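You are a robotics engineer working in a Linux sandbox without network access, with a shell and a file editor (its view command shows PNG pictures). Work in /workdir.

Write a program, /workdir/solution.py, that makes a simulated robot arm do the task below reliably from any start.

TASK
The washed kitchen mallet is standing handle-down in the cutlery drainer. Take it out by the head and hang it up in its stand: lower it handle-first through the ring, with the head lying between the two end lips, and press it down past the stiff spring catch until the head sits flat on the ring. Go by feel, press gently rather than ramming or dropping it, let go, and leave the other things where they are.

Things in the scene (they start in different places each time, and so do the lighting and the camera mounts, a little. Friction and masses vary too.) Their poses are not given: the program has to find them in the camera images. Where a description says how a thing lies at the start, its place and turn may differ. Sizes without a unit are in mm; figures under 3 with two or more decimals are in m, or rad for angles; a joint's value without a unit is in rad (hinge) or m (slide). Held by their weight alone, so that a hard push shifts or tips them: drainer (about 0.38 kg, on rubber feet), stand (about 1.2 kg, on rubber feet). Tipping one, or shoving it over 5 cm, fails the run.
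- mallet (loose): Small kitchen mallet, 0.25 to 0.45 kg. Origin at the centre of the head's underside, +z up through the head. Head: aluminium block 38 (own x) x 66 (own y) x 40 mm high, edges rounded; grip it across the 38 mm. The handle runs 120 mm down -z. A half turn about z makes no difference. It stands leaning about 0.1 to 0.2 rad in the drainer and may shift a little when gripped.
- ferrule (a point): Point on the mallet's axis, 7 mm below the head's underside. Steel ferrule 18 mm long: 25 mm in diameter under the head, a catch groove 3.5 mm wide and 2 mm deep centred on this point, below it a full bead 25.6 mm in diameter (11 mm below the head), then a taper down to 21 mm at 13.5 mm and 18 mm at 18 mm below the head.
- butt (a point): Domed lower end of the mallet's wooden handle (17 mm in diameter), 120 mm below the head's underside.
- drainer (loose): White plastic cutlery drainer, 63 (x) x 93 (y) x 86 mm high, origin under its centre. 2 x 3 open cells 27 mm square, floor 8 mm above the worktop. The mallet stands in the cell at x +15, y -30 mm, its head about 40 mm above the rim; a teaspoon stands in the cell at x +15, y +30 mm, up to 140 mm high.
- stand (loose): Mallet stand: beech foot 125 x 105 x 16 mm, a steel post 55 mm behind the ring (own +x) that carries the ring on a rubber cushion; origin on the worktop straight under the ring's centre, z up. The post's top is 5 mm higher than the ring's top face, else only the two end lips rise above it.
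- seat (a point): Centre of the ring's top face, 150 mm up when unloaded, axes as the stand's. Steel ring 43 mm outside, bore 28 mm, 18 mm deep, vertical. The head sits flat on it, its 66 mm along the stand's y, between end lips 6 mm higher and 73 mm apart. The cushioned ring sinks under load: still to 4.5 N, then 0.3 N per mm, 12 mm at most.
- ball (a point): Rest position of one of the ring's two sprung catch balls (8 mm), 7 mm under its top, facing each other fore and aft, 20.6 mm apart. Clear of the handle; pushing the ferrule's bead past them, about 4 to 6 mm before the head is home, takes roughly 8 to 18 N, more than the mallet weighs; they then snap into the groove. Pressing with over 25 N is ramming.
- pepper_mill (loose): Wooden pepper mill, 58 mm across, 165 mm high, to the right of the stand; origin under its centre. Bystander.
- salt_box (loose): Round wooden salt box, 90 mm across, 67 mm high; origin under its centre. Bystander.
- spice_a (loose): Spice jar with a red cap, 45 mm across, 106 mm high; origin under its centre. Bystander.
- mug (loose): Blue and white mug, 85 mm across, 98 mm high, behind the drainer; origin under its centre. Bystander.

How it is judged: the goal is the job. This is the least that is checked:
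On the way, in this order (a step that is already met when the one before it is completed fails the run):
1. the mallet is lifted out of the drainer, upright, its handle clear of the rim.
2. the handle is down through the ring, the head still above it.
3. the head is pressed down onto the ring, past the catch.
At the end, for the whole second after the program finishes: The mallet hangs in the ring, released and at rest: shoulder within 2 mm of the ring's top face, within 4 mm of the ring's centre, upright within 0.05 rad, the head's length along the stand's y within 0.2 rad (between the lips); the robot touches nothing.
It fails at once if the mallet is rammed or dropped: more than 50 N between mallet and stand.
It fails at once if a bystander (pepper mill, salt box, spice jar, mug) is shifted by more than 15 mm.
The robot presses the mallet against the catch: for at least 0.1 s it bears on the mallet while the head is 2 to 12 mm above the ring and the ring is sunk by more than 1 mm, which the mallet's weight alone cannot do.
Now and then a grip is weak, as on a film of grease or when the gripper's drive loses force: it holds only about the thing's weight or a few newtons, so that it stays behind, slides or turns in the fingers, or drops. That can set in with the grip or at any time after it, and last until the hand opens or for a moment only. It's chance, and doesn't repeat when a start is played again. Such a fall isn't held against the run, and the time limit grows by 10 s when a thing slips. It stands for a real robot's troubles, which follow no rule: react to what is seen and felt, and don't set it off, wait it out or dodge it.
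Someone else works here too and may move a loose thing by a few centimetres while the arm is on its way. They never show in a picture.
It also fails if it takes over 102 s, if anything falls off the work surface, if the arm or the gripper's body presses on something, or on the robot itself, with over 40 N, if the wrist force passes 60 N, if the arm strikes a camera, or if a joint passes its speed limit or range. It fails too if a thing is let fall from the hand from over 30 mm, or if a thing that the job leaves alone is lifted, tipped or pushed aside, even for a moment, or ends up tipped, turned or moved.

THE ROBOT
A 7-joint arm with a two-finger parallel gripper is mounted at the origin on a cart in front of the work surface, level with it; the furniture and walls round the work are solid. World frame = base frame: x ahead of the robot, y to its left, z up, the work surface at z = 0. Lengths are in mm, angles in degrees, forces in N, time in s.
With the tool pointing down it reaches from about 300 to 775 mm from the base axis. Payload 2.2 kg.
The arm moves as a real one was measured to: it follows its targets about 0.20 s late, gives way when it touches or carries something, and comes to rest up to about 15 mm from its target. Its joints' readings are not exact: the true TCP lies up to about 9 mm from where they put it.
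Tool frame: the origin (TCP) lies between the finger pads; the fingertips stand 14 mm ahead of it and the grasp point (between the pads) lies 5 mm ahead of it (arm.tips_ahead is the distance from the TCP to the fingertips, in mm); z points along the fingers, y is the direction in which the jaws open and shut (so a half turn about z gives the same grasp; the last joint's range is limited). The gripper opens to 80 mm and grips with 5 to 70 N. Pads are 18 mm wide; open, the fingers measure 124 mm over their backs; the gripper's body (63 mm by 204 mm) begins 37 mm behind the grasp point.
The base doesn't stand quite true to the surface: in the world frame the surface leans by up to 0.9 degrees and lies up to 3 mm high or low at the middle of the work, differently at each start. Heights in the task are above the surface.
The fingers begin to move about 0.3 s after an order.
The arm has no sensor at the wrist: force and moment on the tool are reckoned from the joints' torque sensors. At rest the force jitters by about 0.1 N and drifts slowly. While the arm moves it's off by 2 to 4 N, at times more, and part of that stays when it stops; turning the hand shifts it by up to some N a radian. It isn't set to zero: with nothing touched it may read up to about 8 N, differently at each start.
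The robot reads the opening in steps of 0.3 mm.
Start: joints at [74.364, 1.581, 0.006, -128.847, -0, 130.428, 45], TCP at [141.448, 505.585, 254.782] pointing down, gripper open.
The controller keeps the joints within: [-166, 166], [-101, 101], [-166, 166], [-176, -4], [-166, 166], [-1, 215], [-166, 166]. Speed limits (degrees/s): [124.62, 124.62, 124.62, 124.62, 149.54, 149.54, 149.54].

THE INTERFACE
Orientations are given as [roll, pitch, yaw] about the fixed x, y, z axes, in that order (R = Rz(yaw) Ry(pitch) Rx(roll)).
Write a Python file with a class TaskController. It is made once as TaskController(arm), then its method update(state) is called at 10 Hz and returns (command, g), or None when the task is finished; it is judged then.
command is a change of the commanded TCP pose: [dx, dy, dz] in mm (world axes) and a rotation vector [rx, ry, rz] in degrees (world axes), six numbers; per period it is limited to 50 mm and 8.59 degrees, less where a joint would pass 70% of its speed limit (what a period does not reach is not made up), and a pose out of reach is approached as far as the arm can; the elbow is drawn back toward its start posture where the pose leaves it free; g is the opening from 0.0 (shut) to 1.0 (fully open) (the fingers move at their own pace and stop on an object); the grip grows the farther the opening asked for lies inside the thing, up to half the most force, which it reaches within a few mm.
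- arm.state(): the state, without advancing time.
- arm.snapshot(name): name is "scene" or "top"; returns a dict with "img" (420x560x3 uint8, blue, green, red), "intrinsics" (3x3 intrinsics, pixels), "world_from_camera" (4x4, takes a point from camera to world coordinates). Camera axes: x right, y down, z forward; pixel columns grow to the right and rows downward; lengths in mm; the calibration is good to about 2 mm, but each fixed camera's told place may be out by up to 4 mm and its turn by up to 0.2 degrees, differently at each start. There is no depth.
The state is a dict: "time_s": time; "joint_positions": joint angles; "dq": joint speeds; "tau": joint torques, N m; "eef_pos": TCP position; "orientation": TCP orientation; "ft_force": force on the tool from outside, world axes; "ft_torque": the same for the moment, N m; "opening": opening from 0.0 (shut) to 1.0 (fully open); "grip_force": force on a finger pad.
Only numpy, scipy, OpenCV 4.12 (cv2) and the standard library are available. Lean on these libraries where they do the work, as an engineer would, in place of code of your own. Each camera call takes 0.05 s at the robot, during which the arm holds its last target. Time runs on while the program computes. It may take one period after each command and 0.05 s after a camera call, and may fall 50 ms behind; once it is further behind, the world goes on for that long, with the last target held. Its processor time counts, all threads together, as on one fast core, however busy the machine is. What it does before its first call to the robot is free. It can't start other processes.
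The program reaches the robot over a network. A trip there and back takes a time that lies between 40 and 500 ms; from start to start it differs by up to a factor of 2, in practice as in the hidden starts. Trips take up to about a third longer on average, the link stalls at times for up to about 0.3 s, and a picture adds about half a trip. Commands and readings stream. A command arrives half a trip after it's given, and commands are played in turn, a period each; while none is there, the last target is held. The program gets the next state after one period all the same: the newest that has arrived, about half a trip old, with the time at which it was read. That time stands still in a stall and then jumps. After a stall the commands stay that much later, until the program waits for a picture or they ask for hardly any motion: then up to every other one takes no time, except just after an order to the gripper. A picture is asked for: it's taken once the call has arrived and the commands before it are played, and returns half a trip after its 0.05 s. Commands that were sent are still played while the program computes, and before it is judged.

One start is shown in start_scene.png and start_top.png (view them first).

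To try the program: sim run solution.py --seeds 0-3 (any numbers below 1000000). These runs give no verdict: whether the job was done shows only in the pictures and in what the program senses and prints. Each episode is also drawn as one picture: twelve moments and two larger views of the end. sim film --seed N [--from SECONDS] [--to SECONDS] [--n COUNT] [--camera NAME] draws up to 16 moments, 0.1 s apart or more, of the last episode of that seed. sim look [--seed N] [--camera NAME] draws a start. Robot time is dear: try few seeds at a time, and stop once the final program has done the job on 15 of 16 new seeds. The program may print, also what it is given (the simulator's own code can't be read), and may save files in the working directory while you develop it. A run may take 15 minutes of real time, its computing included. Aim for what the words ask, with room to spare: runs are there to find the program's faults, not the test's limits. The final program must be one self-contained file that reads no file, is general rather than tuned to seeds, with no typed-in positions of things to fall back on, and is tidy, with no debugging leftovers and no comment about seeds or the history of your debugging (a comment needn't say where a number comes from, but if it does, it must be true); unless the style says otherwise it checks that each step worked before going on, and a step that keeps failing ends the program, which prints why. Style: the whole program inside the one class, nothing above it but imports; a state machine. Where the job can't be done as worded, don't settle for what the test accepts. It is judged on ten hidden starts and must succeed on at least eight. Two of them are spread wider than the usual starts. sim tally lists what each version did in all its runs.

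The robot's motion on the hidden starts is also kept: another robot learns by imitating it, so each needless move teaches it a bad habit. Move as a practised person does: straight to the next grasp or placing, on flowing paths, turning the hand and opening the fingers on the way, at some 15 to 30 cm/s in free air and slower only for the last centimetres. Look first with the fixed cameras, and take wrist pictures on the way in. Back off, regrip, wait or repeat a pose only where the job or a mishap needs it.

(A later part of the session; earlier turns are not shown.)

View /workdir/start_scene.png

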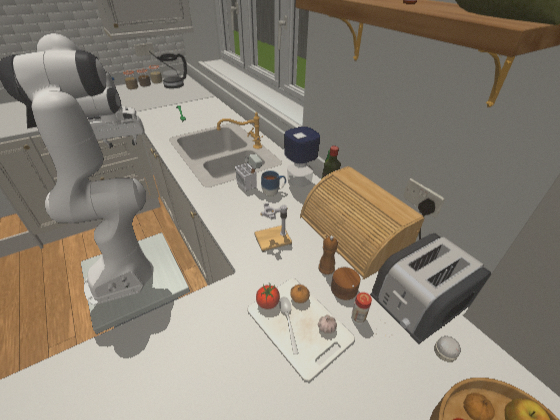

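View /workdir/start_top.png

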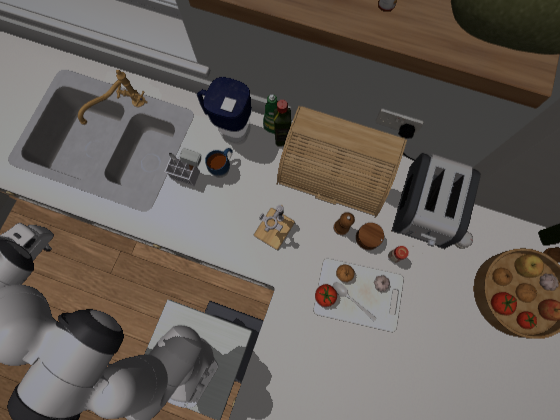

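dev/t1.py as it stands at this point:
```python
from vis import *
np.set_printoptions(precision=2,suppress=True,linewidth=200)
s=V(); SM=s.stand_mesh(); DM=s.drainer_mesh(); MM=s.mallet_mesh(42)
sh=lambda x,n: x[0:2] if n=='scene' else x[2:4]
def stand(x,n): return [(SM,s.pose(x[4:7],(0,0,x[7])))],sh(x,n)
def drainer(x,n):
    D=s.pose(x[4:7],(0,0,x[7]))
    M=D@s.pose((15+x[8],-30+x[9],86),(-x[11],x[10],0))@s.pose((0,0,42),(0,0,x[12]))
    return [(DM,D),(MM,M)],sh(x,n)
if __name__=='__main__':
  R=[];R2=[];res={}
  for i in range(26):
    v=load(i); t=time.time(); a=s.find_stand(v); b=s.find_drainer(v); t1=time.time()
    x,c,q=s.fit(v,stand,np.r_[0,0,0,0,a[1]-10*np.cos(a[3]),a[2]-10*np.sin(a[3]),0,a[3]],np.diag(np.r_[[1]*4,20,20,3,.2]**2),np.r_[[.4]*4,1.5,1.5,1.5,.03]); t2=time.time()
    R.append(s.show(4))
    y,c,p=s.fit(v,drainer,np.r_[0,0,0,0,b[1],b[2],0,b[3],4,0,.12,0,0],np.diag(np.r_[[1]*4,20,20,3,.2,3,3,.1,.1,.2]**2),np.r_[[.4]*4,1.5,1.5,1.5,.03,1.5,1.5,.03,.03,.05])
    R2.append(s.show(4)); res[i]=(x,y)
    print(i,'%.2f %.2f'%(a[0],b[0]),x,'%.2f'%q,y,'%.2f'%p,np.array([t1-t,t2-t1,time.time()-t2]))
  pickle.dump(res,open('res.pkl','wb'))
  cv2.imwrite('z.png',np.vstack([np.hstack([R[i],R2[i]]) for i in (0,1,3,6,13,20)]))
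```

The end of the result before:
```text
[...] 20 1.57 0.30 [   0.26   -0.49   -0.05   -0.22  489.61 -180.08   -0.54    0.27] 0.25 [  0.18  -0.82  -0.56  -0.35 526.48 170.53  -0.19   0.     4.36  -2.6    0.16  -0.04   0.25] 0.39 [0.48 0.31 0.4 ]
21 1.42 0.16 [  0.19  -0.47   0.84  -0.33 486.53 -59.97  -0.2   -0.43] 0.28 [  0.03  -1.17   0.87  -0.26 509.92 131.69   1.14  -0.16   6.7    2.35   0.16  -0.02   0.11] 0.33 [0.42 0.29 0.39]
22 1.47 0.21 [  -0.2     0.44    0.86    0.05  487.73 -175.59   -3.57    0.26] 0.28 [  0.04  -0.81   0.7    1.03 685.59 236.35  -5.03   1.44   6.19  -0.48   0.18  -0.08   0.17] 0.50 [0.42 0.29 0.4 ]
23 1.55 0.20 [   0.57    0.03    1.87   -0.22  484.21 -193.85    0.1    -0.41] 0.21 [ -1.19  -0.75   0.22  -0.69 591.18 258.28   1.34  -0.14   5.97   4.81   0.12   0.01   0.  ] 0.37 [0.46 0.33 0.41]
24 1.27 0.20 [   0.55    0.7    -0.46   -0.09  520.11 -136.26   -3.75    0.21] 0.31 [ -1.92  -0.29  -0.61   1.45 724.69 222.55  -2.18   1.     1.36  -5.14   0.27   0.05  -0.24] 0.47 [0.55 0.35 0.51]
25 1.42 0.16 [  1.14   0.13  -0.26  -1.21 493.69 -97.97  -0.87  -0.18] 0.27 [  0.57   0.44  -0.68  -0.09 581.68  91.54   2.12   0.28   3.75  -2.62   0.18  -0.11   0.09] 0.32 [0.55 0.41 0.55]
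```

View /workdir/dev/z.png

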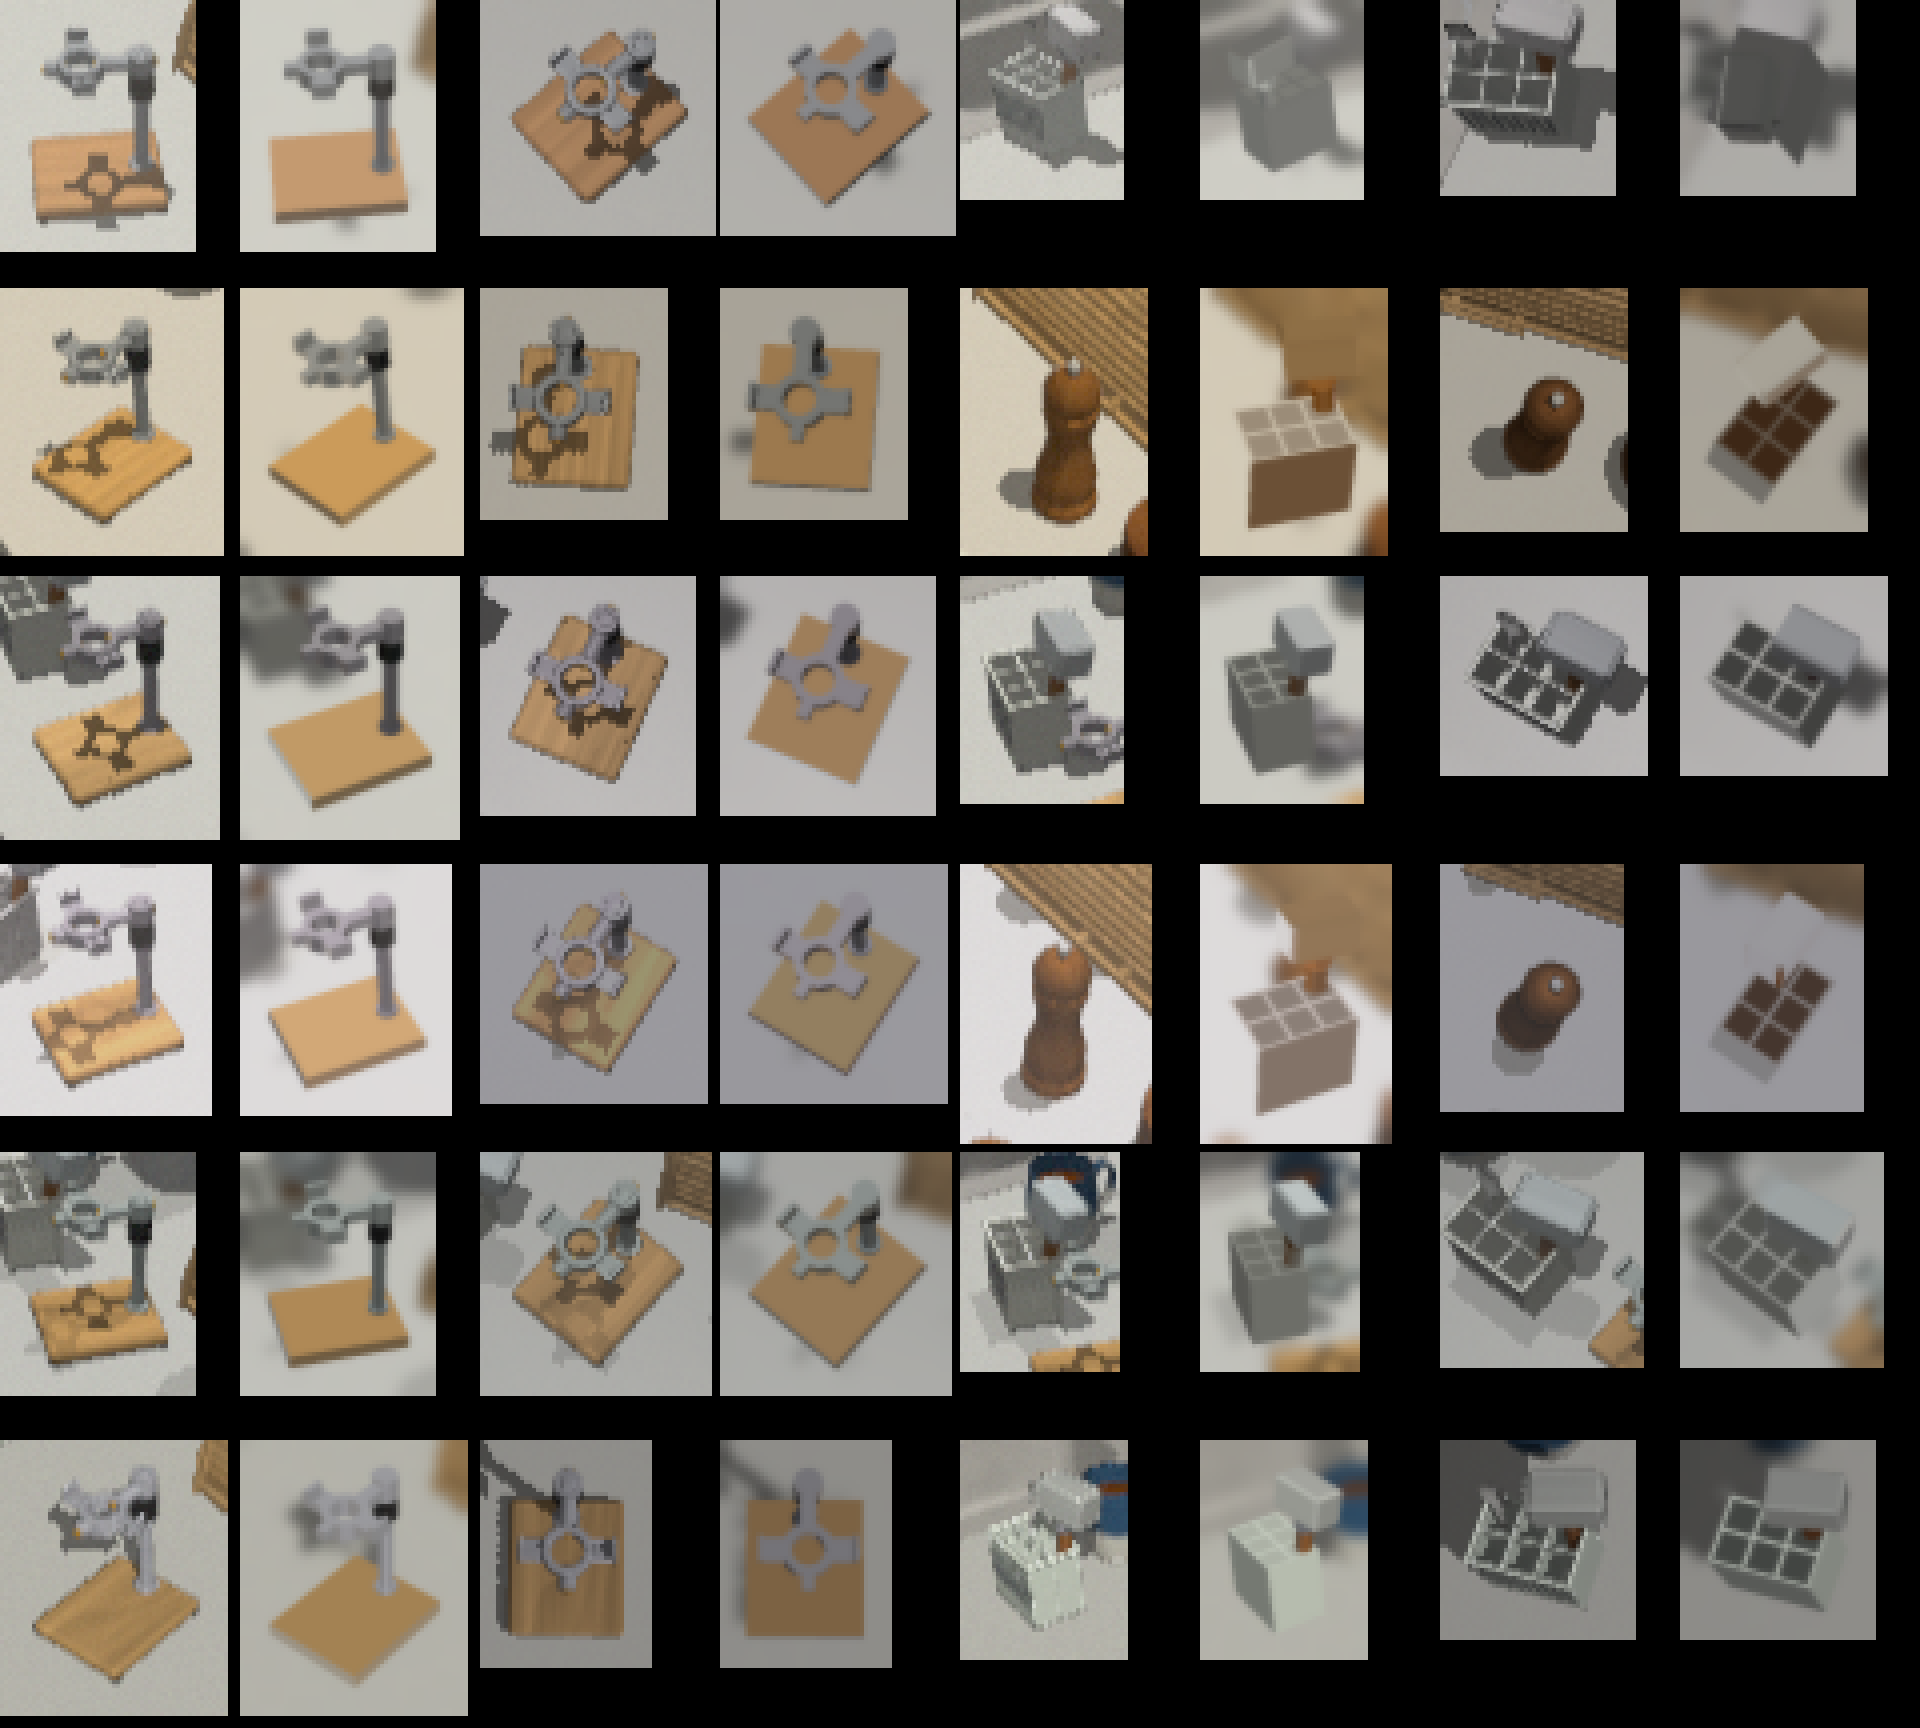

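```bash
cd /workdir/dev; python3 - <<'E'
t=open('vis.py').read()
a=t.index('    GRID=3.'); b=t.index('    def show')
t=t[:a]+'''    def rectify(s,view,feat,z,corner,grid,size):
        M=view['P']@np.array([[grid,0,corner[0]],[0,grid,corner[1]],[0,0,z],[0,0,1]])
        return cv2.warpPerspective(feat,M,size,flags=cv2.INTER_LINEAR|cv2.WARP_INVERSE_MAP)
    def search(s,plane,corner,grid,pattern,radius,dyaw):
        n=int(radius/grid); u,v=np.meshgrid(*[np.arange(-n,n+1)*grid]*2)
        best=(-9,)
        for yaw in np.radians(np.arange(-90,90,dyaw)):
            k=pattern(u*np.cos(yaw)+v*np.sin(yaw),v*np.cos(yaw)-u*np.sin(yaw)).astype(np.float32)
            _,m,_,at=cv2.minMaxLoc(cv2.matchTemplate(plane,k,cv2.TM_CCORR))
            if m>best[0]: best=(m,*(corner+(np.array(at)+n)*grid),yaw)
        return best
    @staticmethod
    def contrast(a,b): return a/a.sum()-b/b.sum()
    def find_stand(s,views):
        pl=0; corner=np.array([180,-600])
        for v in views.values():
            im=v['img'].astype(np.float32); ch=(im[...,2]-im[...,0])/(im[...,2]+im[...,0]+10)
            pl=pl+s.rectify(v,np.clip((ch-.1)/.12,0,1),16,corner,6,(120,200))/2
        def pat(x,y):
            d=np.maximum(abs(x)-62.5,abs(y)-52.5); return s.contrast((d<0)&(d>-25),(d>0)&(d<20))
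        return s.search(pl,corner,6,pat,108,9)
    def find_drainer(s,views):
        v=views['top']; im=v['img']; g=np.log(im.min(2).astype(np.float32)+20)
        ridge=np.minimum(cv2.morphologyEx(g,cv2.MORPH_TOPHAT,np.ones((3,3),np.uint8)),.3)
        ridge*=im.min(2)>.7*im.max(2)
        corner=np.array([250,-500])
        dens=cv2.blur(s.rectify(v,ridge,86,corner,3,(190,340)),(23,23))
        def pat(x,y):
            d=np.minimum(abs((x+15)%30-15),abs(y%30-15)); ins=(abs(x)<33)&(abs(y)<48)
            return s.contrast(ins*np.clip(1-d/4,0,1),ins*(d>6)*1.)
        found=[]
        for _ in range(4):
            at=cv2.minMaxLoc(dens)[3]; cv2.circle(dens,at,20,0,-1)
            c=corner+3*np.array(at)-100
            found.append(s.search(s.rectify(v,ridge,86,c,2.5,(81,81)),c,2.5,pat,58,5))
        found.sort(reverse=True); s.second=[round(f[0],3) for f in found]
        return found[0]
'''+t[b:]
open('vis.py','w').write(t)
t=open('t1.py').read()
t=t.replace("-30+x[9],86),(-x[11],x[10],0))@s.pose((0,0,42)","-30+x[9],50),(-x[11],x[10],0))@s.pose((0,0,78)")
t=t.replace("np.r_[0,0,0,0,b[1],b[2],0,b[3],4,0,.12,0,0],np.diag(np.r_[[1]*4,20,20,3,.2,3,3,.1,.1,.2]**2)","np.r_[x[:4],b[1],b[2],0,b[3],0,0,.1,0,0],np.diag(np.r_[[.6]*4,5,5,3,.1,1.5,1.5,.1,.1,.2]**2)")
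t=t.replace("'%.2f %.2f'%(a[0],b[0]),x,","'%.2f'%a[0],s.second,x,")
t=t.replace("cv2.imwrite('z.png',np.vstack([np.hstack([R[i],R2[i]]) for i in (0,1,3,6,13,20)]))","cv2.imwrite('z.png',np.vstack([np.hstack([R2[i][:220],R2[i+1][:220]]) for i in range(0,16,2)]))")
open('t1.py','w').write(t)
E
export OMP_NUM_THREADS=1 OPENBLAS_NUM_THREADS=1; python3 t1.py
```

View /workdir/dev/z.png

```text
0 0.72 [0.146, 0.131, 0.044, 0.043] [  -0.79   -0.08    0.1    -0.09  513.17 -148.41    1.07   -0.49] 0.27 [ -0.42   0.06   0.12  -0.35 547.46 305.37   4.29   0.23   0.94  -1.82   0.13  -0.11  -0.09] 0.30 [0.22 0.3  0.35]
1 0.72 [0.12, 0.096, 0.043, 0.023] [  0.48  -0.1   -0.41   0.91 441.94 -41.85  -3.71   0.25] 0.25 [  0.52   0.08  -0.51   0.66 422.39 284.42   0.31   0.01  -0.17  -1.17   0.15  -0.1    0.1 ] 0.27 [0.19 0.28 0.37]
2 0.71 [0.121, 0.118, 0.053, 0.052] [  -1.01   -0.21    0.63   -0.54  512.02 -137.87   -2.98   -0.42] 0.24 [ -0.75  -0.25   0.17  -0.66 459.5  290.37   0.52  -0.21   1.15  -0.39   0.12  -0.12  -0.1 ] 0.25 [0.16 0.28 0.43]
3 0.72 [0.12, 0.108, 0.05, 0.028] [   1.08   -0.56    0.71   -1.54  433.25 -114.56   -5.05   -0.03] 0.28 [  1.54  -0.18   1.07  -1.61 445.6   68.54  -3.18  -0.15   0.34  -1.52   0.13  -0.1    0.07] 0.23 [0.16 0.26 0.4 ]
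4 0.73 [0.135, 0.118, 0.042, 0.032] [   0.09    0.03    0.46    0.38  542.47 -174.1     0.36   -0.44] 0.26 [ -0.18   0.24   0.2   -0.17 465.94 219.11   3.18  -0.14   1.32  -2.33   0.13  -0.1    0.09] 0.23 [0.25 0.41 0.53]
5 0.72 [0.133, 0.13, 0.055, 0.023] [  0.69  -0.51   0.31  -0.39 438.78 -95.01  -2.75  -0.28] 0.26 [  0.59  -0.47   0.98  -0.1  568.38  51.4   -2.66  -0.23   0.08  -0.9    0.13  -0.15  -0.02] 0.32 [0.17 0.27 0.36]
6 0.67 [0.095, 0.073, 0.052, 0.043] [ -0.59   0.21   0.91   1.68 478.36 -72.49  -0.68  -0.15] 0.27 [ -0.32  -0.32   0.73   1.07 447.51 102.81   0.62   0.33  -1.05  -1.48   0.15  -0.11   0.01] 0.29 [0.15 0.25 0.33]
7 0.70 [0.138, 0.138, 0.051, 0.028] [ -0.74  -0.16  -0.59  -0.32 474.39  -9.25  -1.1   -0.32] 0.26 [ -0.44  -0.31   0.12  -0.12 533.62 266.9    0.58   0.31   1.87  -0.19   0.1   -0.15   0.01] 0.26 [0.15 0.25 0.36]
8 0.78 [0.13, 0.113, 0.048, 0.033] [   0.76   -0.51    0.42    0.63  469.3  -218.     -2.84    0.12] 0.30 [  0.71  -0.37   0.22   0.24 547.87  44.65  -1.18  -0.12   0.62  -1.01   0.12  -0.14   0.05] 0.24 [0.16 0.27 0.34]
9 0.74 [0.122, 0.12, 0.054, 0.046] [ -1.    -0.12   0.55  -0.6  565.7  -89.72  -1.46   0.12] 0.33 [ -1.7   -0.38  -0.09  -0.59 446.02 181.84   0.06   0.36   0.7   -0.59   0.13  -0.13  -0.14] 0.24 [0.15 0.24 0.35]
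10 0.74 [0.075, 0.054, 0.048, 0.04] [   0.61   -1.2     1.08    0.22  517.58 -196.47   -4.65   -0.38] 0.24 [  0.49  -1.41   0.9    0.24 466.58  64.96  -2.12   0.34   0.38  -0.59   0.12  -0.16   0.01] 0.28 [0.16 0.27 0.36]
11 0.71 [0.112, 0.085, 0.079, 0.046] [   0.62    0.74   -0.06   -0.44  397.05 -175.71    0.37   -0.4 ] 0.25 [  0.73   0.44   0.07  -0.55 529.51 106.58  -0.8    0.37  -0.68  -0.39   0.14  -0.12  -0.09] 0.28 [0.16 0.26 0.36]
12 0.69 [0.137, 0.127, 0.055, 0.053] [   1.67    1.12    1.52   -0.02  550.82 -161.25   -1.16   -0.35] 0.28 [  1.36   1.53   1.01  -0.31 429.83 193.46   0.12  -0.18   2.47  -1.73   0.12  -0.11   0.14] 0.19 [0.15 0.26 0.33]
13 0.71 [0.131, 0.118, 0.051, 0.043] [ -0.81  -0.27  -0.38  -0.6  581.19 -37.35  -1.27  -0.3 ] 0.25 [ -0.19  -0.21   0.25  -0.45 595.94 124.03  -0.47  -0.26   0.67  -0.23   0.13  -0.05   0.22] 0.26 [0.16 0.27 0.41]
14 0.75 [0.132, 0.111, 0.044, 0.028] [  1.01  -0.3    0.58  -0.4  521.67 -84.77  -2.56   0.19] 0.21 [  1.14  -0.31   0.23  -0.87 412.65 285.83  -0.82   0.25   0.28  -0.79   0.13  -0.13  -0.1 ] 0.29 [0.16 0.26 0.46]
15 0.62 [0.134, 0.117, 0.116, 0.046] [   1.47   -0.09   -0.21   -1.04  510.78 -173.63   -2.18   -0.46] 0.27 [  1.42  -1.03  -0.2   -0.89 462.69 216.81  -2.29  -0.01   0.33   0.13   0.12  -0.13   0.25] 0.22 [0.16 0.27 0.37]
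16 0.73 [0.133, 0.125, 0.045, 0.037] [   0.58   -1.1     0.96    0.37  519.68 -109.07   -2.81   -0.22] 0.28 [  0.69  -0.72   0.33   0.09 520.01  88.51   2.46  -0.13   0.39  -0.58   0.13  -0.12   0.12] 0.23 [0.16 0.26 0.34]
17 0.72 [0.122, 0.117, 0.04, 0.024] [  0.42  -0.88  -0.23  -0.33 500.52 -58.16  -1.22  -0.1 ] 0.26 [  0.58  -0.98  -0.05  -0.32 423.69 118.06  -0.23  -0.09   1.04  -1.66   0.13  -0.11   0.13] 0.20 [0.15 0.26 0.35]
18 0.66 [0.132, 0.122, 0.109, 0.043] [  0.93   0.19  -0.71  -0.43 494.54 -16.6   -0.39  -0.43] 0.27 [  1.08  -0.58  -0.47  -0.87 573.06 154.69  -0.7    0.14   0.22  -0.98   0.13  -0.09   0.18] 0.34 [0.15 0.26 0.34]
19 0.60 [0.132, 0.113, 0.112, 0.052] [   0.27    1.3     0.53   -0.89  426.03 -154.19   -3.72   -0.45] 0.23 [ -0.05   0.51   0.81  -0.75 469.7  238.26  -3.88   0.11   0.63  -0.84   0.12  -0.14   0.09] 0.23 [0.15 0.3  0.42]
20 0.77 [0.125, 0.108, 0.107, 0.048] [  -0.1    -0.63   -0.87   -0.53  488.75 -183.25    0.42    0.27] 0.26 [  0.05  -1.19  -0.92  -0.56 526.16 169.4   -0.73   0.    -0.21  -0.42   0.15  -0.05   0.19] 0.40 [0.15 0.25 0.35]
21 0.68 [0.123, 0.114, 0.052, 0.044] [ -0.11  -0.59   0.67  -0.03 487.82 -60.14  -0.9   -0.43] 0.28 [  0.09  -0.72   0.51  -0.35 517.56 152.2    0.19  -0.18   0.95  -0.71   0.15  -0.11   0.17] 0.27 [0.15 0.25 0.36]
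22 0.72 [0.131, 0.105, 0.047, 0.023] [   0.05    0.38    0.85   -0.37  486.12 -176.21   -2.38    0.26] 0.28 [  0.3    0.82   0.48  -0.74 465.73 134.79   2.51   0.07   0.99  -1.02   0.12  -0.12  -0.01] 0.21 [0.18 0.26 0.34]
23 0.75 [0.143, 0.122, 0.119, 0.05] [   0.06   -0.2     1.49    0.06  485.91 -194.91   -1.08   -0.41] 0.22 [  0.12  -0.12   1.23  -0.65 596.32 292.13  -0.7   -0.12   1.01  -1.36   0.14  -0.12   0.04] 0.28 [0.15 0.26 0.34]
24 0.63 [0.149, 0.126, 0.057, 0.043] [   1.4     0.75    1.09    0.19  519.84 -130.56   -7.39    0.21] 0.30 [  1.39   0.85   1.27  -0.06 571.32 225.5   -2.59  -0.19   1.31  -2.05   0.14  -0.12   0.08] 0.24 [0.16 0.27 0.36]
25 0.70 [0.11, 0.046, 0.038, 0.024] [  0.58   0.32  -0.45  -0.54 496.2  -98.05  -1.14  -0.17] 0.27 [  0.87   0.24  -0.54  -0.45 580.39  91.78   1.36   0.27   0.21  -0.7    0.16  -0.1    0.09] 0.31 [0.17 0.29 0.37]
```

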